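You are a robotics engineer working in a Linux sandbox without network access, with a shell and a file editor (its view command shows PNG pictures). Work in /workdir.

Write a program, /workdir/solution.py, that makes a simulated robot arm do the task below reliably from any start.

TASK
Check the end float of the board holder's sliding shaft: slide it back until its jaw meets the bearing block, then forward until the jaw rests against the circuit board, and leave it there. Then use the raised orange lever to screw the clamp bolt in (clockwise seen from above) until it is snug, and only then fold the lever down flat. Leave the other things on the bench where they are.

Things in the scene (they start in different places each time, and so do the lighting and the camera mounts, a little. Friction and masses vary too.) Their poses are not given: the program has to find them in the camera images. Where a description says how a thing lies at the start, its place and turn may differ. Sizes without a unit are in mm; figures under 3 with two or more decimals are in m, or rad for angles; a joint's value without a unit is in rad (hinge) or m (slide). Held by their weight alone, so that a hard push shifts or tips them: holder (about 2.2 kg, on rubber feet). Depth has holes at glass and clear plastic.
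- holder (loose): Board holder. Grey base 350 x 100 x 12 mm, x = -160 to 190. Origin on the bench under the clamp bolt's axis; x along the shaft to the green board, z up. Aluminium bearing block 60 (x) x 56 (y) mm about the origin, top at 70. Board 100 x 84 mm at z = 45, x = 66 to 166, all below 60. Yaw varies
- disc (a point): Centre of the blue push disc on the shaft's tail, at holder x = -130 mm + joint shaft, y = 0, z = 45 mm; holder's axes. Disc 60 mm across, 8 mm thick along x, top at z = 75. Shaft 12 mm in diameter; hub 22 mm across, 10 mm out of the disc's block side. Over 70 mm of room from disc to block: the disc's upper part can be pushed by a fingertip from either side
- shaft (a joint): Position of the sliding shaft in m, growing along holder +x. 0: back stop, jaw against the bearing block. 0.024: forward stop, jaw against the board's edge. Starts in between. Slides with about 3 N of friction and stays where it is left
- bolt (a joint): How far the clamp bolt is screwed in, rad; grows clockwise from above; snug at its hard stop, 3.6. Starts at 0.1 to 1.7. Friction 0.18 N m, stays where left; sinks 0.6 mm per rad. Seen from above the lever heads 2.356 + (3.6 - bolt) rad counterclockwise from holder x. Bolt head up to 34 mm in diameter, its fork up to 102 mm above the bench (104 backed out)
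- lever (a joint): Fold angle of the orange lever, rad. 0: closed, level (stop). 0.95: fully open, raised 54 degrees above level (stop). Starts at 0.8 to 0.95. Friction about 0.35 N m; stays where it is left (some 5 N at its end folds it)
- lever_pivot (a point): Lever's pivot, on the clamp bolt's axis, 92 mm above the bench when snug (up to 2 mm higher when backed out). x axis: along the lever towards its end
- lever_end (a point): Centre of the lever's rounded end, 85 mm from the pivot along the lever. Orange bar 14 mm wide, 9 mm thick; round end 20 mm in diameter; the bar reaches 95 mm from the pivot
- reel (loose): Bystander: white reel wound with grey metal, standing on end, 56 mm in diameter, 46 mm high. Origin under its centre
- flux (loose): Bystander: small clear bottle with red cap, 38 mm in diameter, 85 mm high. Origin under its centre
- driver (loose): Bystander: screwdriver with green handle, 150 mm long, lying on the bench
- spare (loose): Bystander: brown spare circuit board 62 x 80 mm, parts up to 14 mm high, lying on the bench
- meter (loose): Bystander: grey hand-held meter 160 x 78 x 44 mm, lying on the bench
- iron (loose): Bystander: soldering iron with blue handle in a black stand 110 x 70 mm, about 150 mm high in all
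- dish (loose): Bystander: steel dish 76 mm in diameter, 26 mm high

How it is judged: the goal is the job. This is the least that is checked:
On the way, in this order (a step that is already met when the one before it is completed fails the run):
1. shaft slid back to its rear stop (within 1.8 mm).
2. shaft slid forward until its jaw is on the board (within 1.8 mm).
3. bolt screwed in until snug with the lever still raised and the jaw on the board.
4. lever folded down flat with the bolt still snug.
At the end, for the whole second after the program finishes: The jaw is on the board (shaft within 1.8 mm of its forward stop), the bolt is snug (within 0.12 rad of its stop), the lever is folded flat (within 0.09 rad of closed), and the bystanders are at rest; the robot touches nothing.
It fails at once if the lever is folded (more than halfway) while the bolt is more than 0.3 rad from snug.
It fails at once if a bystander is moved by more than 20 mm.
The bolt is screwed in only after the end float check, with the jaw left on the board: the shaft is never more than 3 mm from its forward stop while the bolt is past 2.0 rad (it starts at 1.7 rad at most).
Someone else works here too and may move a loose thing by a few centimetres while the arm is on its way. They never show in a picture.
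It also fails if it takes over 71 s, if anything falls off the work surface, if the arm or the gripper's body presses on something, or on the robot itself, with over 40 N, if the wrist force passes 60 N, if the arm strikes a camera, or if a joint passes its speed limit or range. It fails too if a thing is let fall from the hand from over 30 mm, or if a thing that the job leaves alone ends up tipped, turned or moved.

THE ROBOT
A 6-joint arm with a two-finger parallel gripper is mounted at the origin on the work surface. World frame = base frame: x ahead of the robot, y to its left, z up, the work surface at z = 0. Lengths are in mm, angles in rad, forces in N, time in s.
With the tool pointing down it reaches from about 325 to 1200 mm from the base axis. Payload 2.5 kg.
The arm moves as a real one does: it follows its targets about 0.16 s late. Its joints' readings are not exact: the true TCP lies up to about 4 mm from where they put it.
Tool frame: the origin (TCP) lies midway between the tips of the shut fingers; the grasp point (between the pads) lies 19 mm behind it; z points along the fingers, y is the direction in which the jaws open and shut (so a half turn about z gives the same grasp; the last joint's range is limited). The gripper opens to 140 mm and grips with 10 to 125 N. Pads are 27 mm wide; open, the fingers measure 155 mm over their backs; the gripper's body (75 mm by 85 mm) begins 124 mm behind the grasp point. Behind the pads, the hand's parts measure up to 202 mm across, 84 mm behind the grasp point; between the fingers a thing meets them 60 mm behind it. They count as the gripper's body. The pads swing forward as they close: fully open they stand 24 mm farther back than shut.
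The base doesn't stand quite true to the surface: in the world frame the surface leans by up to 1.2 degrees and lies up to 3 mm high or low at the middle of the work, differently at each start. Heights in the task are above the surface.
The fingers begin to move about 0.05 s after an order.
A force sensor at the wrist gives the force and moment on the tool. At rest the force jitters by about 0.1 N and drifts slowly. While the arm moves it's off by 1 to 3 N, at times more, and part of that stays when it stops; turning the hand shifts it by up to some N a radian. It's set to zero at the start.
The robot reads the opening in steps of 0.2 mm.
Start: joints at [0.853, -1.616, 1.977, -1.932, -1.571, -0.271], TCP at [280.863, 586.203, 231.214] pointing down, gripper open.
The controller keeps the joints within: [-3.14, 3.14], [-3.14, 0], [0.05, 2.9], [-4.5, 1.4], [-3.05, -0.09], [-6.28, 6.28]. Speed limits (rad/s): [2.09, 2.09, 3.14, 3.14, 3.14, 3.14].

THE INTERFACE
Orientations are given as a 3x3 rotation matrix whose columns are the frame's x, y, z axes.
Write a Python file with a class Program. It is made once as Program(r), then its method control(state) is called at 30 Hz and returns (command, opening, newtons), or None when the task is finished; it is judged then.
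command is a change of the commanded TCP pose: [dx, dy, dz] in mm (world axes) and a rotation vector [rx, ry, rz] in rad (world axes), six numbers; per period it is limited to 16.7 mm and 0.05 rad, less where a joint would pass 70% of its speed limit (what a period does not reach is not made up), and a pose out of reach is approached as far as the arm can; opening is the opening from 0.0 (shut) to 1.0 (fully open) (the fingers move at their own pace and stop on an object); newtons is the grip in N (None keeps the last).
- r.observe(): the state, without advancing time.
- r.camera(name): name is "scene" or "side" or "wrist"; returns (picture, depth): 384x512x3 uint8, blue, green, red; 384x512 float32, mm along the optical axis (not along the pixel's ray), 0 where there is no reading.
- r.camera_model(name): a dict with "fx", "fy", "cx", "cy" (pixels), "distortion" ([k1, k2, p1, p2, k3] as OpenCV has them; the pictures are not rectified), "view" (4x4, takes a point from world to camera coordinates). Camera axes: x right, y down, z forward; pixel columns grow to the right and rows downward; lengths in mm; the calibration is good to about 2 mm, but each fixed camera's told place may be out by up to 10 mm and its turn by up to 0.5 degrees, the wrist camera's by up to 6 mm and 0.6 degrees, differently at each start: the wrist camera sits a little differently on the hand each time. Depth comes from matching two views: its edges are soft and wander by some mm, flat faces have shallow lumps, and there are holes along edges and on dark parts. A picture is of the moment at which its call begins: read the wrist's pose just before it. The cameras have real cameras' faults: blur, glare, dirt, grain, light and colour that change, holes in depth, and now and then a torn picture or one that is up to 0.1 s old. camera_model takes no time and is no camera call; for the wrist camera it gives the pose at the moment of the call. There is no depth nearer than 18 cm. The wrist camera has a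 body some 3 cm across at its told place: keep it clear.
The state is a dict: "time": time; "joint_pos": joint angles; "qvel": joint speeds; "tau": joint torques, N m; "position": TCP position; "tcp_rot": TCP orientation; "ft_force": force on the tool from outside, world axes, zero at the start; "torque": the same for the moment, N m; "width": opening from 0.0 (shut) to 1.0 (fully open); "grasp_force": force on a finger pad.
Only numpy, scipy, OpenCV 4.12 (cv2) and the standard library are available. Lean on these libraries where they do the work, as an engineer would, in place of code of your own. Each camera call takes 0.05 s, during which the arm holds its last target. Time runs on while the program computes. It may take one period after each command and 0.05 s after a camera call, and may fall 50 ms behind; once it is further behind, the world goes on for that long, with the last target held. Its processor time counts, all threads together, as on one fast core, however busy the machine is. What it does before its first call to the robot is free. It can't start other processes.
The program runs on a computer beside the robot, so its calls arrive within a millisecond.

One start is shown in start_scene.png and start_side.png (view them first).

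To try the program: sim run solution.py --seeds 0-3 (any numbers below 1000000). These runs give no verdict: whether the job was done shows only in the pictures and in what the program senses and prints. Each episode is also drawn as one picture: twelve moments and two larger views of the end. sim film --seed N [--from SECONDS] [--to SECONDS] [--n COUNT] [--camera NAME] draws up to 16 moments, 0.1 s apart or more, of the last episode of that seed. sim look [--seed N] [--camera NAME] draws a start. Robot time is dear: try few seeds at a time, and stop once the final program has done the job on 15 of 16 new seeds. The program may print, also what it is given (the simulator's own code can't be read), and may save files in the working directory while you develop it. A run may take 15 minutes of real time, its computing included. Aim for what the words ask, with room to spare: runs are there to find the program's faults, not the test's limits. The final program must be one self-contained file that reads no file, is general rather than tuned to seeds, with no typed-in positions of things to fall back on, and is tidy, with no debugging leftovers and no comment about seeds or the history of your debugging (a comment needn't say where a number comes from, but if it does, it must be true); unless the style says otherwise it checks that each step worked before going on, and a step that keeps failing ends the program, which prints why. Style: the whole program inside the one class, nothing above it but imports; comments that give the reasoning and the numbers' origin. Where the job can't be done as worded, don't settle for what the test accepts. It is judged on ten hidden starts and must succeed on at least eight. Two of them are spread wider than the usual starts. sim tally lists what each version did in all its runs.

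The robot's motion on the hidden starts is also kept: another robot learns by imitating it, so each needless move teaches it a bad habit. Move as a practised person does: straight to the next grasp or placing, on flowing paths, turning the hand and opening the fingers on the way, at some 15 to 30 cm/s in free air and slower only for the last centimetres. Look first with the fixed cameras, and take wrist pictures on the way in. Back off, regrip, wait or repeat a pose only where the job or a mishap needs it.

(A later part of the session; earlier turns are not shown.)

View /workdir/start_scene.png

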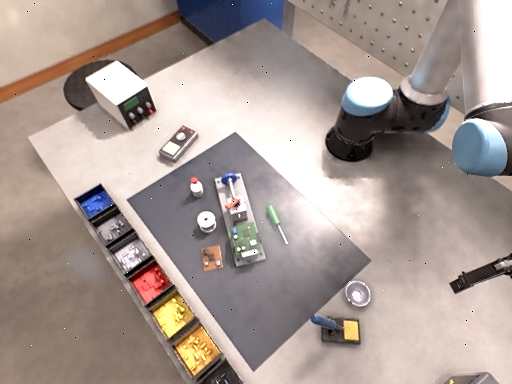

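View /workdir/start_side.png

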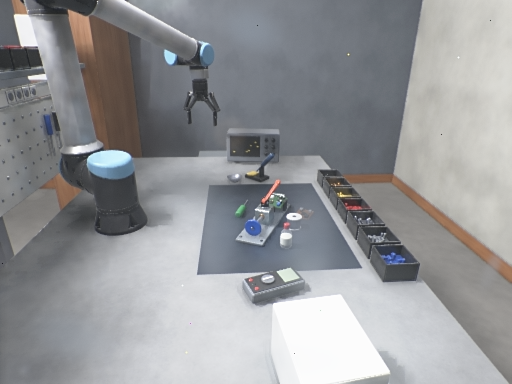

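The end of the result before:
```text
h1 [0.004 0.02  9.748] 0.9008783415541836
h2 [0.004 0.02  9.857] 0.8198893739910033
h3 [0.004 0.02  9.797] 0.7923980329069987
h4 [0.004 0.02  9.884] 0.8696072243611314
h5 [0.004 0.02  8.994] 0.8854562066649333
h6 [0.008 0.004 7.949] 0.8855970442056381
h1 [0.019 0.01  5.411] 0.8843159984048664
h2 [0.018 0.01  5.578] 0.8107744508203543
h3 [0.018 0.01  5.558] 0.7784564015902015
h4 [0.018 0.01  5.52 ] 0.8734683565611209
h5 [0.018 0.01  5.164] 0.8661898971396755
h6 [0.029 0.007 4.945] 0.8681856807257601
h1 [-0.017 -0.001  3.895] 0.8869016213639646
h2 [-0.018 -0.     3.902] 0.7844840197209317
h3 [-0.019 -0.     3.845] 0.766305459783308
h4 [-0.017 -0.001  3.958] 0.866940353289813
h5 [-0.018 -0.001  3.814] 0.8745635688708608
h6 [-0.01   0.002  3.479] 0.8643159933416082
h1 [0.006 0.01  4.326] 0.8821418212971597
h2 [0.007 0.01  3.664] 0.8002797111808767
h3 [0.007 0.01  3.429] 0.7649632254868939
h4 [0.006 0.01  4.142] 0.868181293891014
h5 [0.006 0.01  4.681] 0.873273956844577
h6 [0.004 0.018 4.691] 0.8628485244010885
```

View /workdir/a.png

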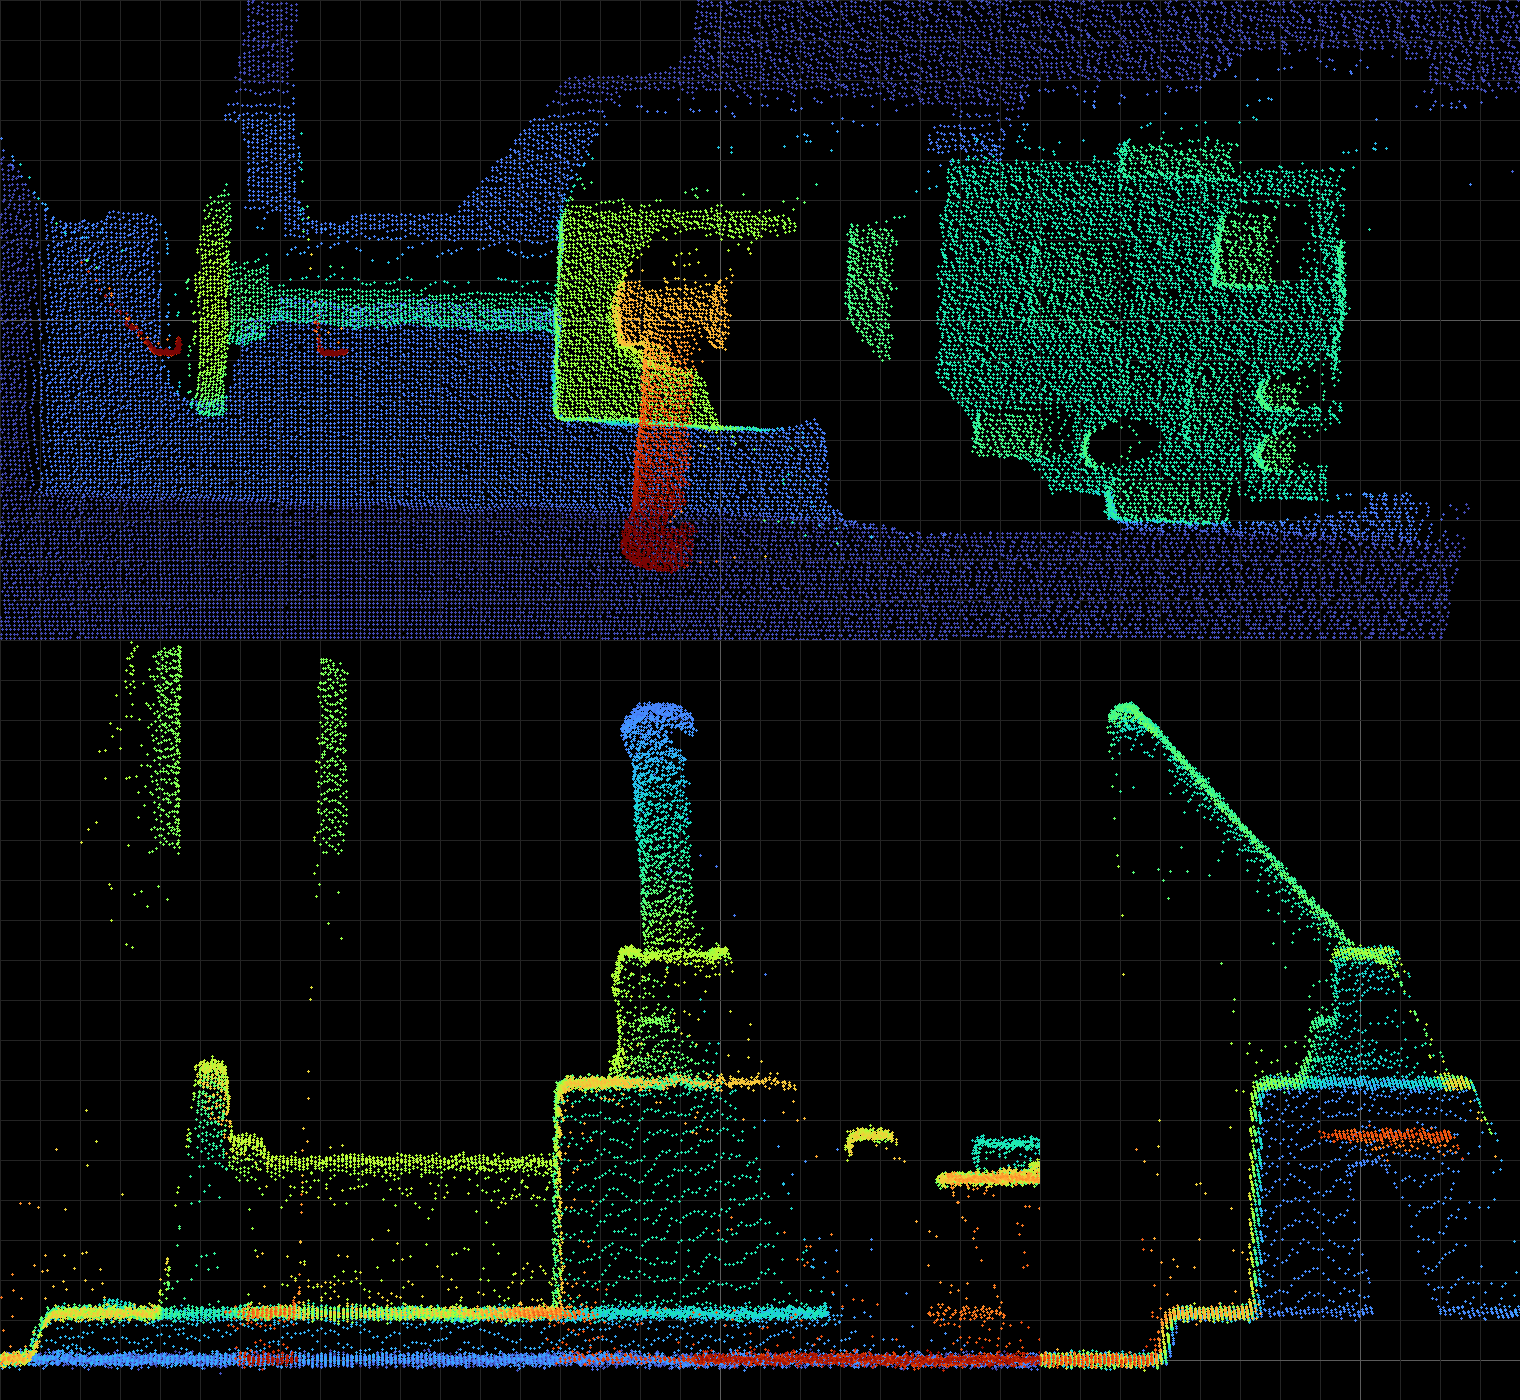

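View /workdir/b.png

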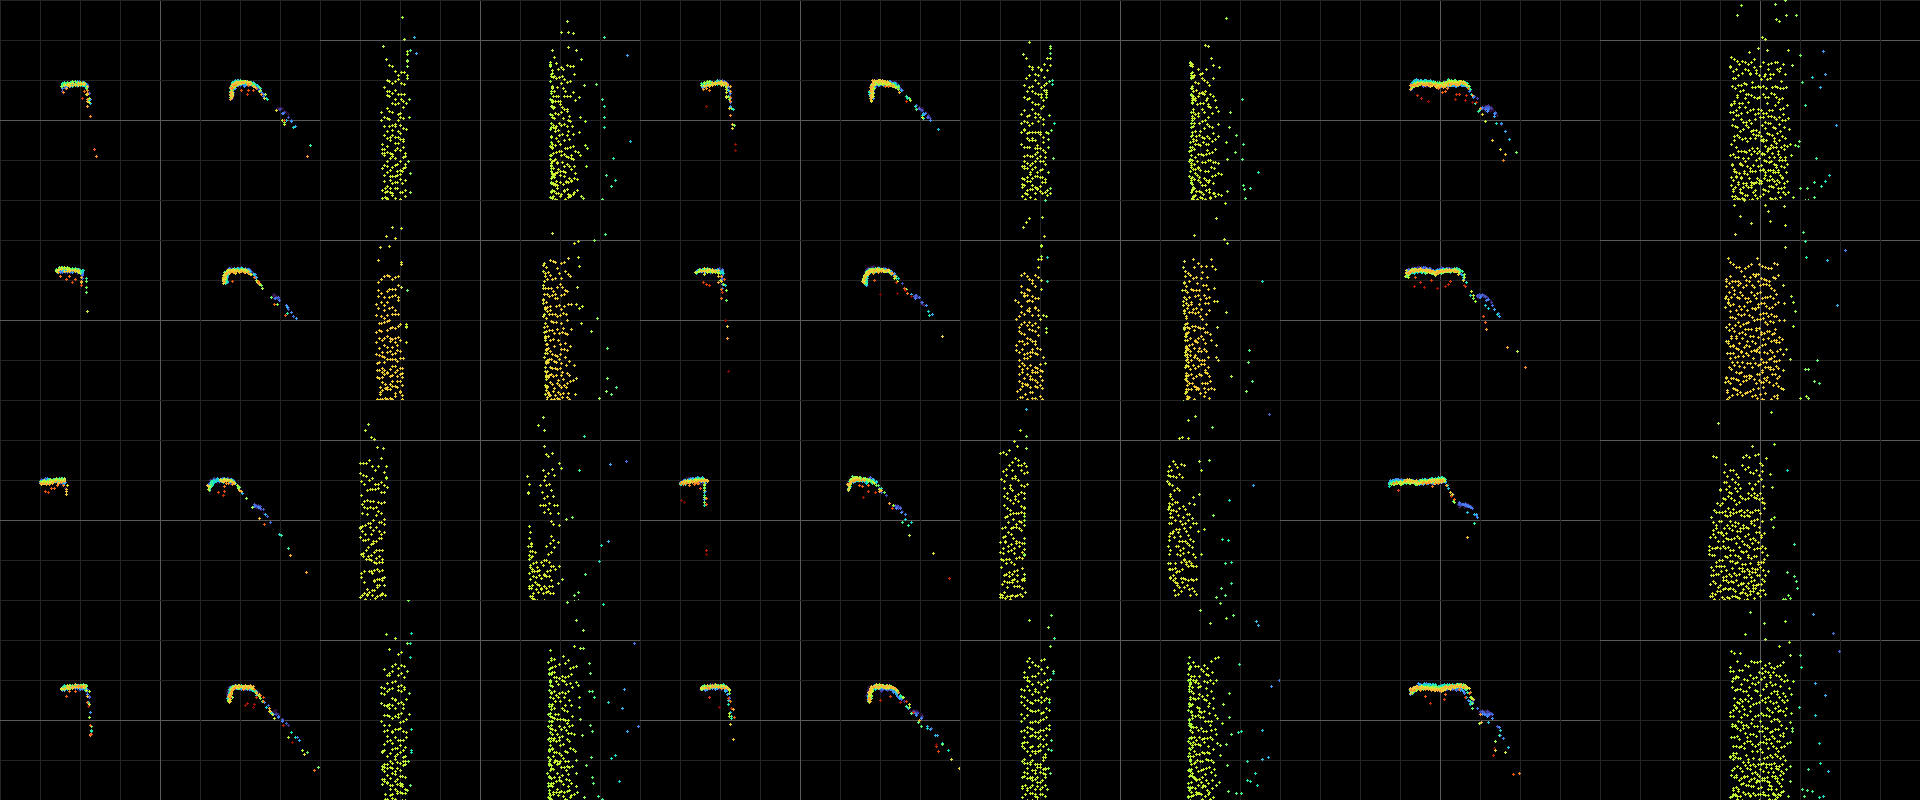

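```bash
cd /workdir; cat > solution.py <<'E'
import cv2
import numpy as np
from scipy.optimize import least_squares


class Program:
    """Check the shaft's end float, screw the clamp bolt in, fold the lever.

    Nothing is gripped. The holder is held by its weight alone, and a rigid grasp would turn each
    millimetre of error into a force that shifts it, so every part is pushed and every stop is felt.
    Shapes are found in depth only, since the light can leave the colour pictures nearly black.

    A pose is (x, y, z, heading of the tool's x axis), the tool always pointing down. Paths are
    planned in the holder's frame. Units are mm, rad, N and s. Steps are generators that yield one
    command per control period.
    """

    class Failed(Exception):
        """A step kept failing."""

    DT = 1 / 30
    ATTEMPTS = 3

    # The holder, from the task's description.
    DISC_X, DISC_THICK, TRAVEL = -130.0, 8.0, 24.0
    SNUG = 2.356                # the lever's heading with the bolt on its stop
    PIVOT_Z, PITCH = 92.0, 0.6  # the pivot's height when snug, and its rise per rad backed out
    END, END_RADIUS, REACH, HALF_THICK = 85.0, 10.0, 95.0, 4.5

    # The hand. The pads' thickness was measured in the wrist camera's depth.
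    STROKE, PAD_HALF_WIDTH, PAD_THICK = 140.0, 13.5, 7.0
    GRIP = 20.0                 # only keeps the shut fingers together
    TIP_ARM = 0.25              # m, from the force sensor to the fingertips

    # Motion. One rad of turn counts as 200 mm of path, so that the cruising speed also holds the
    # turn to 1.4 rad/s, under the 1.5 rad/s that commands allow.
    METRIC = np.array([1.0, 1.0, 1.0, 200.0])
    CRUISE, ENTRY, ACCEL = 280.0, 70.0, 600.0
    CLEAR_Z = 215.0             # 40 mm over the raised lever, the tallest thing on the way
    GAP = 20.0                  # opening astride the disc: 6 mm to spare on either side
    DISC_Z = 64.0               # between the hub's top (56) and the disc's (75)
    CELL = 5.0                  # of the height map in which the holder is searched for

    def __init__(self, r):
        cv2.setNumThreads(1)    # processor time counts for all threads together
        self.r = r
        self.state = r.observe()
        self.target = self.measured(near=0.0)
        self.slack = np.zeros(4)    # part of a correction from the camera not yet made up
        self.speed = 0.0
        self.opening = self.GAP
        self.rays = {}
        self.mount_errors = []
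        self.origin, self.yaw, self.normal = np.zeros(3), 0.0, np.array([0.0, 0.0, 1.0])
        self.shaft = self.TRAVEL / 2
        self.heading = self.fold = None
        self.confirmed = self.saw_shaft = self.saw_lever = False
        self.job = self.run()

    def control(self, state):
        self.state = state
        try:
            return next(self.job, None)
        except self.Failed as why:
            print("Stopped:", why)
            return None

    # ---- The job ----

    def run(self):
        yield from self.find_holder()
        for step in (self.check_end_float, self.screw_in, self.fold_lever):
            for _ in range(self.ATTEMPTS):
                fault = yield from step()
                if not fault:
                    break
                print(f"{step.__name__}: {fault}")
                yield from self.withdraw()
            else:
                raise self.Failed(f"{step.__name__} failed {self.ATTEMPTS} times, last: {fault}")
        print("Done: jaw on the board, bolt snug, lever flat.")

    def check_end_float(self):
        """Stand astride the disc, push it back with one pad and forward with the other."""
        def above():    # the camera rides on the +y side, where it faces the lever's top
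            return np.array([self.DISC_X + self.shaft, 0.0, 100.0, np.pi / 2])

        here, goal = self.here(), above()
        corner = np.r_[goal[:2], max(min(here[2], self.CLEAR_Z), goal[2] + 1), goal[3]]
        self.confirmed = False
        yield from self.follow(self.rounded([here, corner, goal], 90.0), end=self.ENTRY,
                               aim=above, looks=(150.0, 45.0, 5.0))
        if not (yield from self.confirm(above, lambda: self.saw_shaft)):
            return "no clear view of the disc"
        if (yield from self.lower(self.DISC_Z)):
            return "a finger landed on something"

        play = (self.GAP - self.DISC_THICK) / 2
        rest = self.tip_force()
        back = yield from self.push_disc(self.DISC_X - play, rest)
        if back is None:
            return "the back stop was not felt where it should be"
        front = yield from self.push_disc(self.DISC_X + self.TRAVEL + play, rest)
        if front is None:
            return "the forward stop was not felt where it should be"
        # Only the two real stops lie the whole travel apart, whatever the camera's error.
        end_float = front - back - 2 * play
        print(f"End float: {end_float:.1f} mm")
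        if abs(end_float - self.TRAVEL) > 3.0:
            return f"the stops were {end_float:.1f} mm apart"
        self.shaft = self.TRAVEL

    def push_disc(self, stop_x, rest):
        """Push along the shaft to a stop expected at stop_x; return where it was felt, or None."""
        here = self.here()
        sense = np.sign(stop_x - here[0])
        path = np.linspace(here, np.r_[stop_x + 6.0 * sense, here[1:]], 80)
        limit = np.where(sense * (stop_x - path[:, 0]) > 2.5, 45.0, 7.0)
        axis = sense * self.axes()[:, 0]
        # 6.5 N: about twice the shaft's friction, and a third of the holder's weight.
        felt = yield from self.follow(path, limit, until=lambda: (rest - self.tip_force()) @ axis > 6.5)
        x = self.here()[0]
        return x if felt and abs(x - stop_x) < 5.0 else None

    def screw_in(self):
        """Push the lever's end round with the shut fingers' back, the hand turning with it."""
        if self.heading is None and not (yield from self.confirm(self.here, lambda: self.saw_lever)):
            return "no clear view of the lever"

        def above():    # 8 mm behind the lever and 14 mm over its top
            return np.r_[self.beside_end(self.heading, 8.0)[:2], self.on_end(self.fold, self.heading)[2] + 14.0,
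                         self.heading - np.pi]

        here, goal = self.here(), above()
        way = [here]
        if here[2] < 80.0:
            # Still astride the disc: ease off it while rising, and shut the fingers only above it.
            yield from self.follow(np.array([here, here + [-4.0, 0.0, 22.0, 0.0]]), end=140.0)
            way = [self.here()]
        self.opening = 0.0
        top = goal[2] + 22.0
        way += [np.r_[way[0][:2], top, way[0][3]], np.r_[goal[:2], top, goal[3]], goal]
        yield from self.follow(self.rounded(way, 70.0), end=self.ENTRY, aim=above, looks=(8.0,))
        if not (yield from self.confirm(above, lambda: self.saw_lever)):
            return "no clear view of the lever"
        if self.saw_shaft and self.shaft < self.TRAVEL - 3.0:
            raise self.Failed("the jaw has left the board, so the bolt must not be screwed in")
        if (yield from self.lower(self.beside_end(self.heading)[2])):
            return "a finger landed on the lever"

        first = self.heading + 8.0 / (self.END * np.cos(self.fold))
        headings = np.linspace(first, self.SNUG - 0.2, 300)
        path = np.array([self.beside_end(h) for h in headings])
        path += np.outer(np.clip(1 - (first - headings) / 0.3, 0, 1), self.here() - path[0])
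        rest, loads = self.tip_force(), []

        def blocked():
            # The stop shows as a rise over the thread's own drag. That is about 3.5 N at the
            # lever's end, and twice as much would begin to tip the holder, hence the small margin.
            heading = self.to_holder(self.measured())[3] + np.pi
            load = (self.tip_force() - rest) @ self.axes() @ [-np.sin(heading), np.cos(heading), 0.0]
            if heading > self.SNUG + 0.15 or not loads:
                loads.append(load)
                return load > 10.0
            return load > max(np.median(loads[-20:]), 3.0) + 1.8

        felt = yield from self.follow(path, np.where(headings > self.SNUG + 0.07, 240.0, 30.0), until=blocked)
        self.heading = self.here()[3] + np.pi
        if not felt or abs(self.heading - self.SNUG) > 0.15:
            return "the bolt's stop was not felt where it should be"

        # Hop onto the lever's end. On the way the camera checks the bolt, as folding can't be undone.
        here, goal = self.here(), self.over_end()
        clear = self.beside_end(self.heading, 4.0)
        top = goal[2] + 6.0
        way = [here, np.r_[clear[:2], top, here[3]], np.r_[goal[:2], top, goal[3]], goal]
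        yield from self.follow(self.rounded(way, 12.0), 120.0, end=25.0, aim=self.over_end, looks=(14.0,))
        if not (yield from self.confirm(self.over_end, lambda: self.saw_lever)):
            return "no clear view of the lever"
        if self.heading > self.SNUG + 0.09:
            return f"the bolt is {self.heading - self.SNUG:.2f} rad short of snug"

    def fold_lever(self):
        """Press the lever's end down along its arc with the fingertips."""
        here, goal = self.here(), self.over_end()
        if here[2] > goal[2] + 15.0:    # coming back for another try
            if self.heading > self.SNUG + 0.09:
                fault = yield from self.screw_in()
                if fault:
                    return fault
            else:
                yield from self.follow(self.rounded([here, np.r_[goal[:2], here[2], goal[3]], goal], 20.0), end=25.0)
        folds = np.linspace(self.fold, -0.1, 100)
        path = np.array([self.here()] + [self.on_end(f, self.SNUG) for f in folds])
        limit = np.r_[40.0, np.where(folds > 0.04, 80.0, 10.0)]
        rest = self.state["ft_force"][2]
        # 9 N: twice what folds the lever, and more than the sensor's error in motion on top of that.
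        felt = yield from self.follow(path, limit, until=lambda: self.state["ft_force"][2] - rest > 9.0)
        height = self.here()[2] - self.on_end(0.0, self.SNUG)[2]
        if not felt or abs(height) > 7.0:
            return "the lever's stop was not felt where it should be"

        here = self.here()
        yield from self.follow(np.array([here, here + [0.0, 0.0, 60.0, 0.0]]))
        for _ in range(2 * self.ATTEMPTS):
            self.look()
            if self.saw_lever and self.fold < 0.07 and self.heading < self.SNUG + 0.09:
                return None
            yield from self.hold(0.1)
        if not self.saw_lever:
            return "no clear view of the lever"
        return f"the lever is {self.fold:.2f} rad open, the bolt {self.heading - self.SNUG:.2f} rad short of snug"

    def withdraw(self):
        """After a mishap: straight up, clear of the holder, and a fresh look."""
        here = self.here()
        yield from self.follow(np.array([here, np.r_[here[:2], max(here[2] + 1.0, 195.0), here[3]]]), 150.0)
        yield from self.hold(0.3)
        self.confirmed = False
        yield from self.confirm(self.here, lambda: True)

    # ---- Where the fingertips meet the lever ----

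    def lever_pose(self, heading, radius, aside, rise):
        """Pose `aside` counterclockwise of the lever's plane, the camera towards the bolt."""
        c, s = np.cos(heading), np.sin(heading)
        z = self.PIVOT_Z + self.PITCH * (heading - self.SNUG) + rise
        return np.array([radius * c - aside * s, radius * s + aside * c, z, heading - np.pi])

    def beside_end(self, heading, gap=0.0):
        """A pad's back against the round end, the tips 11 mm lower than its centre."""
        return self.lever_pose(heading, self.END * np.cos(self.fold), self.END_RADIUS + self.PAD_THICK + gap,
                               self.END * np.sin(self.fold) - 11.0)

    def on_end(self, fold, heading):
        """The fingertips on the lever's highest edge.

        The tips run outwards 8 mm per rad faster than that edge. Friction then helps the fold;
        were they to lag, it would jam the steep lever.
        """
        c, s = np.cos(fold), np.sin(fold)
        return self.lever_pose(heading, self.REACH * c - self.HALF_THICK * s - 8.0 * fold, 0.0,
                               self.REACH * s + self.HALF_THICK * c)

    def over_end(self):
        return self.on_end(self.fold, self.SNUG) + [0.0, 0.0, 6.0, 0.0]

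    # ---- Frames and senses ----

    def axes(self, yaw=None, normal=None):
        """The holder's axes as columns; z is the leaning bench's normal."""
        yaw, z = (self.yaw, self.normal) if yaw is None else (yaw, normal)
        y = np.cross(z, [np.cos(yaw), np.sin(yaw), 0.0])
        y /= np.linalg.norm(y)
        return np.column_stack([np.cross(y, z), y, z])

    def to_world(self, pose):
        return np.r_[self.origin + self.axes() @ pose[:3], self.yaw + pose[3]]

    def to_holder(self, pose):
        return np.r_[(pose[:3] - self.origin) @ self.axes(), pose[3] - self.yaw]

    def here(self):
        """The present point of the plan, in the holder's frame."""
        return self.to_holder(self.target - self.slack)

    def measured(self, near=None):
        rot = self.state["tcp_rot"]
        heading = np.arctan2(rot[1, 0], rot[0, 0])
        return np.r_[self.state["position"], self.unwrap(heading, self.target[3] if near is None else near)]

    @staticmethod
    def unwrap(angle, near):
        return near + (angle - near + np.pi) % (2 * np.pi) - np.pi

    def tip_force(self):
        """Level force on the fingertips, from the wrist's moment: in motion far quieter than its force."""
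        moment = self.state["torque"]
        return np.array([-moment[1], moment[0], 0.0]) / self.TIP_ARM

    # ---- Motion ----

    def command(self, pose):
        """Step towards a world pose, within a period's limits so that self.target stays true."""
        step = pose - self.target
        step /= max(1.0, np.linalg.norm(step[:3]) / 16.0, abs(step[3]) / 0.0495)
        self.target = self.target + step
        return np.r_[step[:3], 0.0, 0.0, step[3]], self.opening / self.STROKE, self.GRIP

    def hold(self, seconds):
        self.speed = 0.0
        for _ in range(round(seconds / self.DT)):
            yield self.command(self.target)

    def rounded(self, corners, radius):
        """Points along a polyline whose corners are cut by parabolas."""
        points, u = [corners[0]], np.linspace(0.0, 1.0, 25)[:, None]
        for i in range(1, len(corners) - 1):
            corner, ends = corners[i], []
            for j in (i - 1, i + 1):
                leg = corners[j] - corner
                share = 0.98 if j in (0, len(corners) - 1) else 0.49    # inner legs serve two corners
                ends.append(corner + leg * min(share, radius / (np.linalg.norm(leg[:3]) + 1e-6)))
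            points.extend((1 - u) ** 2 * ends[0] + 2 * u * (1 - u) * corner + u ** 2 * ends[1])
        return np.array(points + [corners[-1]])

    def follow(self, path, limit=CRUISE, end=0.0, until=None, aim=None, looks=()):
        """Run along a path in the holder's frame; return True if `until` stopped it.

        limit is the top speed, overall or per point, and end the speed handed to the next move.
        A wrist picture is taken at each distance from the end in `looks`; the path then moves
        with the holder and with the goal that `aim` gives.
        """
        knots = np.r_[0.0, np.cumsum(np.linalg.norm(np.diff(path, axis=0) * self.METRIC, axis=1) + 1e-6)]
        s, ds = np.linspace(0.0, knots[-1], int(knots[-1]) + 4, retstep=True)
        points = np.column_stack([np.interp(s, knots, column) for column in path.T])

        # Fastest speeds that respect the limit, the bends and the acceleration.
        bend = np.linalg.norm(np.gradient(np.gradient(points[:, :3], ds, axis=0), ds, axis=0), axis=1)
        bend = cv2.blur(bend[None], (9, 1))[0]
        v2 = np.minimum(np.interp(s, knots, np.broadcast_to(limit, knots.shape)) ** 2, self.ACCEL / (bend + 1e-9))
        v2[0], v2[-1] = self.speed ** 2, min(v2[-1], end ** 2)
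        ramp = 2 * self.ACCEL * s
        v2 = np.minimum(np.minimum.accumulate(v2 - ramp) + ramp, np.minimum.accumulate((v2 + ramp)[::-1])[::-1] - ramp)
        v = np.sqrt(np.maximum(v2, 0.0))
        times = np.r_[0.0, np.cumsum(2 * ds / (v[1:] + v[:-1]))]

        aim = aim or (lambda: 0.0)
        planned = aim()

        def place(t):
            return self.to_world(np.array([np.interp(t, times, column) for column in points.T]) + aim() - planned)

        due = [np.interp(s[-1] - left, s, times) for left in looks if left < s[-1]]
        t = 0.0
        while t < times[-1]:
            if until and until():
                # The target runs 0.16 s ahead of the arm: take that lead back so as not to press on.
                self.slack, self.speed = np.zeros(4), 0.0
                yield self.command(self.measured())
                return True
            if due and t >= due[0]:
                due.pop(0)
                before = place(t)
                self.look()
                self.slack += before - place(t)
            t += self.DT
            # Corrections fade in over some 0.2 s, and at no more than 120 mm/s.
            self.slack *= 1 - min(0.2, 4.0 / (np.linalg.norm(self.slack * self.METRIC) + 1e-9))
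            yield self.command(place(t) + self.slack)
        self.speed = v[-1]
        return False

    def confirm(self, goal, seen):
        """Pass on at once if the last two pictures agreed; else wait at the goal and look again."""
        for _ in range(3 * self.ATTEMPTS):
            if self.confirmed and seen() and np.linalg.norm(self.slack[:2]) < 3.5:
                return True
            pose = goal()
            self.slack, self.speed = np.zeros(4), 0.0
            yield from self.follow(np.array([self.here(), pose]), 120.0)
            yield from self.hold(0.2)
            before = self.to_world(goal())
            self.look()
            self.slack = before - self.to_world(goal())
        return False

    def lower(self, z):
        """Go straight down to height z; return True if the fingers met something."""
        here, rest = self.here(), self.state["ft_force"][2]
        return (yield from self.follow(np.array([here, np.r_[here[:2], z, here[3]]]), self.ENTRY,
                                       until=lambda: self.state["ft_force"][2] - rest > 7.0))

    # ---- Seeing ----

    def cloud(self, name):
        """World points of a fresh depth picture."""
        model = self.r.camera_model(name)
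        depth = self.r.camera(name)[1]
        if name not in self.rays:
            matrix = np.array([[model["fx"], 0, model["cx"]], [0, model["fy"], model["cy"]], [0, 0, 1]])
            pixels = np.indices(depth.shape, np.float32)[::-1].reshape(2, -1).T
            flat = cv2.undistortPoints(np.ascontiguousarray(pixels[:, None]), matrix, np.asarray(model["distortion"]))
            self.rays[name] = np.insert(flat[:, 0], 2, 1.0, axis=1)
        depth, view = depth.ravel(), np.asarray(model["view"], np.float32)
        valid = depth > 0
        return (self.rays[name][valid] * depth[valid, None] - view[:3, 3]) @ view[:3, :3]

    @staticmethod
    def bench(points, tolerances):
        """Fit z = a x + b y + c to the bench; return (a, b, c), or None if too little of it shows."""
        points = points[::23]
        points = points[np.abs(points[:, 2]) < 45.0]
        if len(points) < 200:
            return None
        design = np.insert(points[:, :2], 2, 1.0, axis=1).astype(float)
        plane = np.array([0.0, 0.0, np.median(points[:, 2])])
        for tolerance in tolerances:
            near = np.abs(design @ plane - points[:, 2]) < tolerance
            plane = np.linalg.lstsq(design[near], points[near, 2], rcond=None)[0]
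        return plane

    def search(self, points, half, turns):
        """Slide the holder's outline over a height map of points (x, y, height) within +-half.

        Returns (rms misfit in height, x, y, turn) of the best match.
        """
        size = (2 * np.array(half) / self.CELL).astype(int) + 1
        cells = np.round((points[:, :2] + half) / self.CELL).astype(int)
        inside = ((cells >= 0) & (cells < size)).all(axis=1) & (points[:, 2] > -20.0)
        index = cells[inside, 1] * size[0] + cells[inside, 0]
        count, total = (np.bincount(index, w, size.prod()).reshape(size[::-1]).astype(np.float32)
                        for w in (None, np.clip(points[inside, 2], 0.0, 70.0)))
        known = np.minimum(count, 1)
        height = total / np.maximum(count, 1)

        best = (np.inf, 0.0, 0.0, 0.0)
        for turn in turns:
            c, s = np.cos(turn), np.sin(turn)
            nx, ny = (np.array([205 * abs(c) + 65 * abs(s), 205 * abs(s) + 65 * abs(c)]) / self.CELL).astype(int)
            v, u = np.mgrid[-ny:ny + 1, -nx:nx + 1] * self.CELL
            x, y = c * u + s * v, np.abs(c * v - s * u)
            mask = ((x > -175) & (x < 205) & (y < 65)).astype(np.float32)   # with a rim of bare bench
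            shape = np.zeros_like(mask)
            for x0, x1, width, top in ((-160, 190, 50, 12),     # base
                                       (-118, 66, 6, 50),       # shaft
                                       (-123, -113, 25, 65),    # disc at mid travel
                                       (-30, 30, 28, 70),       # block
                                       (66, 166, 42, 48)):      # board
                shape[(x >= x0) & (x <= x1) & (y <= width)] = top
            shape = cv2.GaussianBlur(shape, (0, 0), 0.8) * mask
            # Mean squared difference over the cells that have depth, expanded into correlations.
            area, hh, hs, ss = (cv2.matchTemplate(a, b, cv2.TM_CCORR) for a, b in
                                ((known, mask), (height ** 2, mask), (height, shape), (known, shape ** 2)))
            cost = np.where(area > 0.3 * mask.sum(), (hh - 2 * hs + ss) / np.maximum(area, 1), np.inf)
            cost = np.where(ss > 0.3 * (shape ** 2).sum(), cost, np.inf)
            row, col = np.unravel_index(np.argmin(cost), cost.shape)
            best = min(best, (np.sqrt(cost[row, col]), (col + nx) * self.CELL - half[0],
                              (row + ny) * self.CELL - half[1], turn))
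        return best

    def find_holder(self):
        """Find the holder to a centimetre or two with the fixed cameras, anywhere ahead within reach."""
        centre, points = np.array([650.0, 0.0]), np.empty((0, 3))
        for name in ("scene", "side") * self.ATTEMPTS:  # more pictures only fill in a poor first one
            cloud = self.cloud(name)
            cloud = cloud[(np.abs(cloud[:, :2] - centre) < (450.0, 600.0)).all(axis=1)]
            plane = self.bench(cloud, (20.0, 10.0, 6.0, 5.0))
            if plane is not None:
                heights = cloud[:, 2] - cloud[:, :2] @ plane[:2] - plane[2]
                points = np.vstack([points, np.c_[cloud[:, :2] - centre, heights]])
                misfit, x, y, yaw = self.search(points, (450.0, 600.0), np.radians(np.arange(0, 360, 8)))
                if misfit < 14.5:
                    self.origin = np.r_[centre + (x, y), 0.0]
                    # The shortest first turn of the hand also leaves the last joint room for the rest.
                    self.yaw = self.unwrap(yaw, self.target[3] - np.pi / 2)
                    return
            yield from self.hold(self.DT)
        raise self.Failed("the fixed cameras do not show the holder")

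    def wrist_cloud(self):
        """Wrist points without the fingers, corrected for how the camera sits on the hand.

        The pads' narrow faces show where the camera believes the fingertips to be; taking that
        error out leaves the holder's place right relative to the fingers, which is what counts.
        """
        state = self.r.observe()
        points = self.cloud("wrist")
        rot = state["tcp_rot"].astype(np.float32)
        tool = (points - state["position"].astype(np.float32)) @ rot
        fingers = (tool[:, 2] < 10.0) & (np.abs(tool[:, 0]) < 24.0) & (np.abs(tool[:, 1]) < 32.0)
        pads = tool[fingers & (tool[:, 2] > -28.0)]
        if len(pads) > 100 and self.to_holder(self.measured())[2] > 95.0:
            face = np.median(pads[:, 0])
            pads = pads[np.abs(pads[:, 0] - face) < 1.2]
            if len(pads) > 80:
                left, right = np.percentile(pads[:, 1], (2, 98))
                if abs(right - left - state["width"] * self.STROKE - 2 * self.PAD_THICK) < 3.0:
                    self.mount_errors.append([face - self.PAD_HALF_WIDTH, (left + right) / 2,
                                              np.percentile(pads[:, 2], 98) + 2.0])
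        error = np.median(self.mount_errors, axis=0) if self.mount_errors else np.zeros(3)
        return points[~fingers] - (rot @ error).astype(np.float32)

    @staticmethod
    def box_distance(points, centre, half):
        """Signed distance of points from a box."""
        x, y, z = (np.abs(points - centre) - half).T
        outside = np.sqrt(np.maximum(x, 0) ** 2 + np.maximum(y, 0) ** 2 + np.maximum(z, 0) ** 2)
        return outside + np.minimum(np.maximum(np.maximum(x, y), z), 0)

    @staticmethod
    def moved(points, x, y, turn):
        """Points as seen from a frame at (x, y), turned about z."""
        c, s = np.cos(turn), np.sin(turn)
        return (points - (x, y, 0.0)) @ np.array([[c, -s, 0.0], [s, c, 0.0], [0.0, 0.0, 1.0]])

    @staticmethod
    def thinned(points, count):
        return points[::len(points) // count + 1]

    def look(self):
        """Update the holder's pose, the shaft and the lever from one wrist picture.

        A picture may be stale or torn, so the pose is `confirmed` only when it repeats.
        """
        self.confirmed = self.saw_shaft = self.saw_lever = False
        points = self.wrist_cloud()
        plane = self.bench(points, (10.0, 6.0, 3.0, 2.0, 2.0))
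        if plane is None:
            return
        normal = np.r_[-plane[:2], 1.0] / np.hypot(1.0, np.hypot(*plane[:2]))
        origin = np.r_[self.origin[:2], plane @ np.r_[self.origin[:2], 1.0]]
        axes = self.axes(self.yaw, normal)
        points = (points - origin.astype(np.float32)) @ axes.astype(np.float32)
        # The window leaves 80 mm and 20 degrees for someone having moved the holder.
        points = points[(np.abs(points[:, 0]) < 290.0) & (np.abs(points[:, 1]) < 190.0)]
        start = self.search(points[::3], (290.0, 190.0), np.radians(np.arange(-20, 21, 5)))[1:]
        fit = self.fit_body(points, start)
        if fit is None:
            return
        origin = origin + axes @ [fit[0], fit[1], 0.0]
        self.confirmed = np.hypot(*fit[:2]) < 4.0 and abs(fit[2]) < 0.03 and abs(origin[2] - self.origin[2]) < 3.0
        self.origin, self.yaw, self.normal = origin, self.yaw + fit[2], normal
        points = self.moved(points[points[:, 2] > 60.0], *fit)
        self.fit_disc(points)
        self.fit_lever(points)

    def fit_body(self, points, start):
        """Refine (x, y, turn) on the base's rim, the block and the shaft; None if they don't fit."""
        x, y, z = self.moved(points, *start).T
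        rim = (z < 15.0) & (np.abs(np.maximum(np.abs(x - 15.0) - 175.0, np.abs(y) - 50.0)) < 10.0)
        block = (np.abs(x) < 36.0) & (np.abs(y) < 36.0) & (z > 18.0) & (z < 73.0)
        shaft = (x > -88.0) & (x < -40.0) & (np.abs(y) < 14.0) & (z > 42.0) & (z < 55.0)
        if block.sum() < 300 or rim.sum() < 500:
            return None
        solids = np.vstack([self.thinned(points[block], 700), self.thinned(points[shaft], 200)])
        chosen = np.vstack([solids, self.thinned(points[rim], 1300)])

        def distances(pose):
            p = self.moved(chosen, *pose)   # the boxes reach below the bench, so no point clings to their undersides
            return np.min([p[:, 2], self.box_distance(p, (15, 0, -20), (175, 50, 32)),
                           self.box_distance(p, (0, 0, 20), (30, 28, 50)),
                           np.hypot(p[:, 1], p[:, 2] - 45.0) - 6.0], axis=0)

        fit = least_squares(distances, start, loss="cauchy", f_scale=1.5, x_scale=(1, 1, 0.01), ftol=1e-4, max_nfev=15)
        return fit.x if np.mean(np.abs(fit.fun[:len(solids)]) < 2.5) > 0.7 else None

    def fit_disc(self, points):
        """The shaft's position, from the disc's rim above the hub."""
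        x, y, z = points.T
        rim = x[(np.abs(x - self.DISC_X - self.TRAVEL / 2) < 20.0) & (np.abs(np.hypot(y, z - 45.0) - 30.0) < 2.5)]
        if len(rim) > 40:
            low, high = np.percentile(rim, (5, 95))
            if 5.0 < high - low < 11.0:     # the whole thickness is in view, and nothing else
                self.shaft, self.saw_shaft = (low + high) / 2 - self.DISC_X, True

    def fit_lever(self, points):
        """The lever's heading and fold, from the bar outside the bolt's head."""
        points = points - (0.0, 0.0, self.PIVOT_Z)
        points = points[(points[:, 2] > -3.0) & (np.hypot(*points[:, :2].T) > 20.0)
                        & (np.linalg.norm(points, axis=1) < self.REACH + 3.0)]
        if len(points) < 80:
            return
        points = self.thinned(points, 500)
        x, y, z = np.median(points, axis=0)

        def distances(angles):
            heading, fold = angles
            c, s = np.cos(fold), np.sin(fold)
            p = self.moved(points, 0.0, 0.0, heading) - (0.0, 0.0, self.PITCH * (heading - self.SNUG))
            p = p @ np.array([[c, 0.0, -s], [0.0, 1.0, 0.0], [s, 0.0, c]])
            end = np.maximum(np.hypot(p[:, 0] - self.END, p[:, 1]) - self.END_RADIUS, np.abs(p[:, 2]) - self.HALF_THICK)
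            return np.minimum(end, self.box_distance(p, (self.END / 2, 0, 0), (self.END / 2, 7.0, self.HALF_THICK)))

        # The bolt's whole range puts the heading between SNUG and SNUG + 3.6.
        start = self.unwrap(np.arctan2(y, x), self.SNUG + 1.8), np.arctan2(z - self.HALF_THICK, np.hypot(x, y))
        fit = least_squares(distances, start, loss="cauchy", ftol=1e-4, max_nfev=15)
        if np.mean(np.abs(fit.fun) < 2.5) > 0.7:
            (self.heading, self.fold), self.saw_lever = fit.x, True
E
cat > offline.py <<'E'
import pickle,glob,time,numpy as np
from solution import Program
np.set_printoptions(precision=2,suppress=True,linewidth=200)
class R:
    def __init__(s,o): s.o=o; s.k='start'
    def observe(s): return s.o['st'] if 'st' in s.o else s.o[s.k][3]
    def camera_model(s,n): return s.o[s.k if n=='wrist' else n][2]
    def camera(s,n): return s.o[s.k if n=='wrist' else n][:2]
class P(Program):
    def search(s,*a):
        t=time.process_time(); b=super().search(*a); print('   search',np.array(b),'%.3f'%(time.process_time()-t),end=' '); return b
for f in sorted(glob.glob('d/g*')):
    r=R(pickle.load(open(f,'rb'))); p=P(r); list(p.find_holder()); print()
for f in sorted(glob.glob('d/w*')):
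    r=R(pickle.load(open(f,'rb'))); p=P(r); list(p.find_holder()); print()
    for k in ('h1','h2','h3','h4','h5','h6'):
        r.k=k; p.state=r.observe(); t=time.process_time(); p.look()
        print(k,p.origin,'%.3f'%p.yaw,p.confirmed,p.saw_shaft,'%.1f'%p.shaft,p.saw_lever,'%.3f %.3f'%(p.heading,p.fold),len(p.mount_errors),np.array(p.mount_errors[-1:]),'%.3f'%(time.process_time()-t))
E
OMP_NUM_THREADS=1 OPENBLAS_NUM_THREADS=1 python3 offline.py
```

```text
   search [ 10.04 -30.     5.     1.54] 0.070 
   search [ 11.65 -80.   -70.     1.12] 0.068 
   search [ 11.09 -60.   165.     2.09] 0.068 
   search [ 11.08 -60.     5.     1.82] 0.072 
   search [  10.95 -150.    165.      1.54] 0.073 
   search [ 10.62 -85.   130.     1.26] 0.074 
   search [ 11.61 -70.    -5.     0.84] 0.071 
   search [  11.03 -140.     80.      1.26] 0.073 
   search [ 11.64 -80.   -70.     1.12] 0.067 
   search [ 10.42  10.   -10.     0.09] 0.021 h1 [581.83 -68.41   5.81] 1.180 False True 14.6 True 4.414 0.879 1 [[-4.61 -0.25 -2.63]] 0.061
   search [10.07  0.    0.    0.  ] 0.021 h2 [581.41 -69.42   5.8 ] 1.180 True True 14.8 True 4.404 0.877 2 [[-4.65 -0.13 -2.71]] 0.043
   search [8.38 0.   0.   0.  ] 0.020 h3 [581.55 -69.86   5.68] 1.179 True True 14.8 True 4.407 0.873 3 [[-4.7  -0.07 -3.53]] 0.042
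   search [10.4  5.   0.   0. ] 0.021 h4 [581.58 -69.06   5.89] 1.181 True True 15.5 True 4.419 0.886 4 [[-4.5  -0.18 -2.45]] 0.043
   search [10.85  0.    0.    0.  ] 0.021 h5 [582.12 -69.87   5.  ] 1.179 True True 16.7 True 4.400 0.887 5 [[-4.72 -0.03 -2.53]] 0.041
   search [ 12.85 -10.     5.     0.09] 0.020 h6 [584.07 -70.66   5.07] 1.179 True True 13.3 False 4.400 0.887 6 [[-4.8   0.02 -2.73]] 0.040
   search [ 11.18 -60.     5.     1.82] 0.064 
   search [11.8  -5.    0.    0.09] 0.021 h1 [591.36   2.69   2.24] 1.866 False True 9.1 True 5.171 0.861 1 [[-1.3  -1.6  -3.41]] 0.058
   search [11.75  0.    0.    0.  ] 0.020 h2 [591.63   2.49   2.08] 1.865 True True 8.8 True 5.167 0.864 2 [[-1.38 -1.35 -4.03]] 0.041
   search [10.62  0.    0.    0.  ] 0.021 h3 [591.79   2.21   2.05] 1.863 True True 9.0 True 5.162 0.855 2 [[-1.38 -1.35 -4.03]] 0.044
   search [11.52  0.    0.    0.  ] 0.020 h4 [591.31   3.05   1.76] 1.864 True True 8.8 True 5.170 0.867 3 [[-1.36 -1.74 -4.  ]] 0.040
   search [10.36  0.    0.    0.  ] 0.020 h5 [592.52   2.99   1.38] 1.864 True True 10.0 True 5.179 0.866 4 [[-1.24 -1.17 -4.51]] 0.041
   search [ 9.67 -5.    5.    0.09] 0.021 h6 [593.55   3.28   1.43] 1.873 True True 8.8 False 5.179 0.866 5 [[-1.3  -1.68 -4.77]] 0.039
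   search [ 11.17 -60.   165.     2.09] 0.065 
   search [11.07  0.    0.    0.09] 0.019 h1 [589.4  166.28   3.04] 2.163 False True 11.0 True 5.195 0.921 1 [[-3.97 -5.65 -0.71]] 0.055
   search [11.09  0.    0.    0.  ] 0.020 h2 [589.74 165.93   3.91] 2.164 True True 10.7 True 5.183 0.916 2 [[-3.85 -5.42  1.06]] 0.039
   search [9.98 0.   0.   0.  ] 0.021 h3 [589.92 165.98   3.9 ] 2.163 True True 10.8 True 5.180 0.911 2 [[-3.85 -5.42  1.06]] 0.041
   search [10.24  0.    0.    0.  ] 0.021 h4 [589.15 166.03   3.09] 2.163 True True 10.8 True 5.187 0.914 3 [[-3.98 -5.47 -2.01]] 0.040
   search [10.57  0.    0.    0.  ] 0.019 h5 [590.13 166.53   2.33] 2.163 True True 11.4 True 5.183 0.910 4 [[-3.75 -5.62 -1.85]] 0.039
   search [11.18 -5.    5.    0.09] 0.021 h6 [590.49 167.96   1.77] 2.163 True True 9.8 False 5.183 0.910 5 [[-3.7  -5.58 -3.31]] 0.044
   search [ 10.01 -30.     5.     1.54] 0.066 
   search [ 10.64 -10.    -5.     0.  ] 0.020 h1 [625.77  -8.36   3.02] 1.535 False False 12.0 True 4.704 0.817 1 [[-5.45 -0.58 -1.45]] 0.058
   search [9.93 0.   0.   0.  ] 0.021 h2 [625.7   -8.38   1.64] 1.537 True True 13.5 True 4.694 0.811 2 [[-5.4  -0.38 -3.03]] 0.044
   search [9.08 0.   0.   0.  ] 0.020 h3 [625.86  -8.23   1.42] 1.535 True True 13.3 True 4.699 0.803 2 [[-5.4  -0.38 -3.03]] 0.041
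   search [10.65  0.    0.    0.  ] 0.021 h4 [625.94  -8.57   1.26] 1.537 True True 13.7 True 4.718 0.818 3 [[-5.46 -0.16 -3.3 ]] 0.044
   search [10.79  0.    0.    0.  ] 0.021 h5 [626.21  -8.11   2.58] 1.535 True True 15.0 True 4.684 0.815 4 [[-5.42 -0.32 -1.34]] 0.044
   search [7.95 0.   5.   0.09] 0.022 h6 [625.36  -5.97   1.89] 1.540 True True 13.5 False 4.684 0.815 5 [[-5.4  -0.5  -2.98]] 0.044
```

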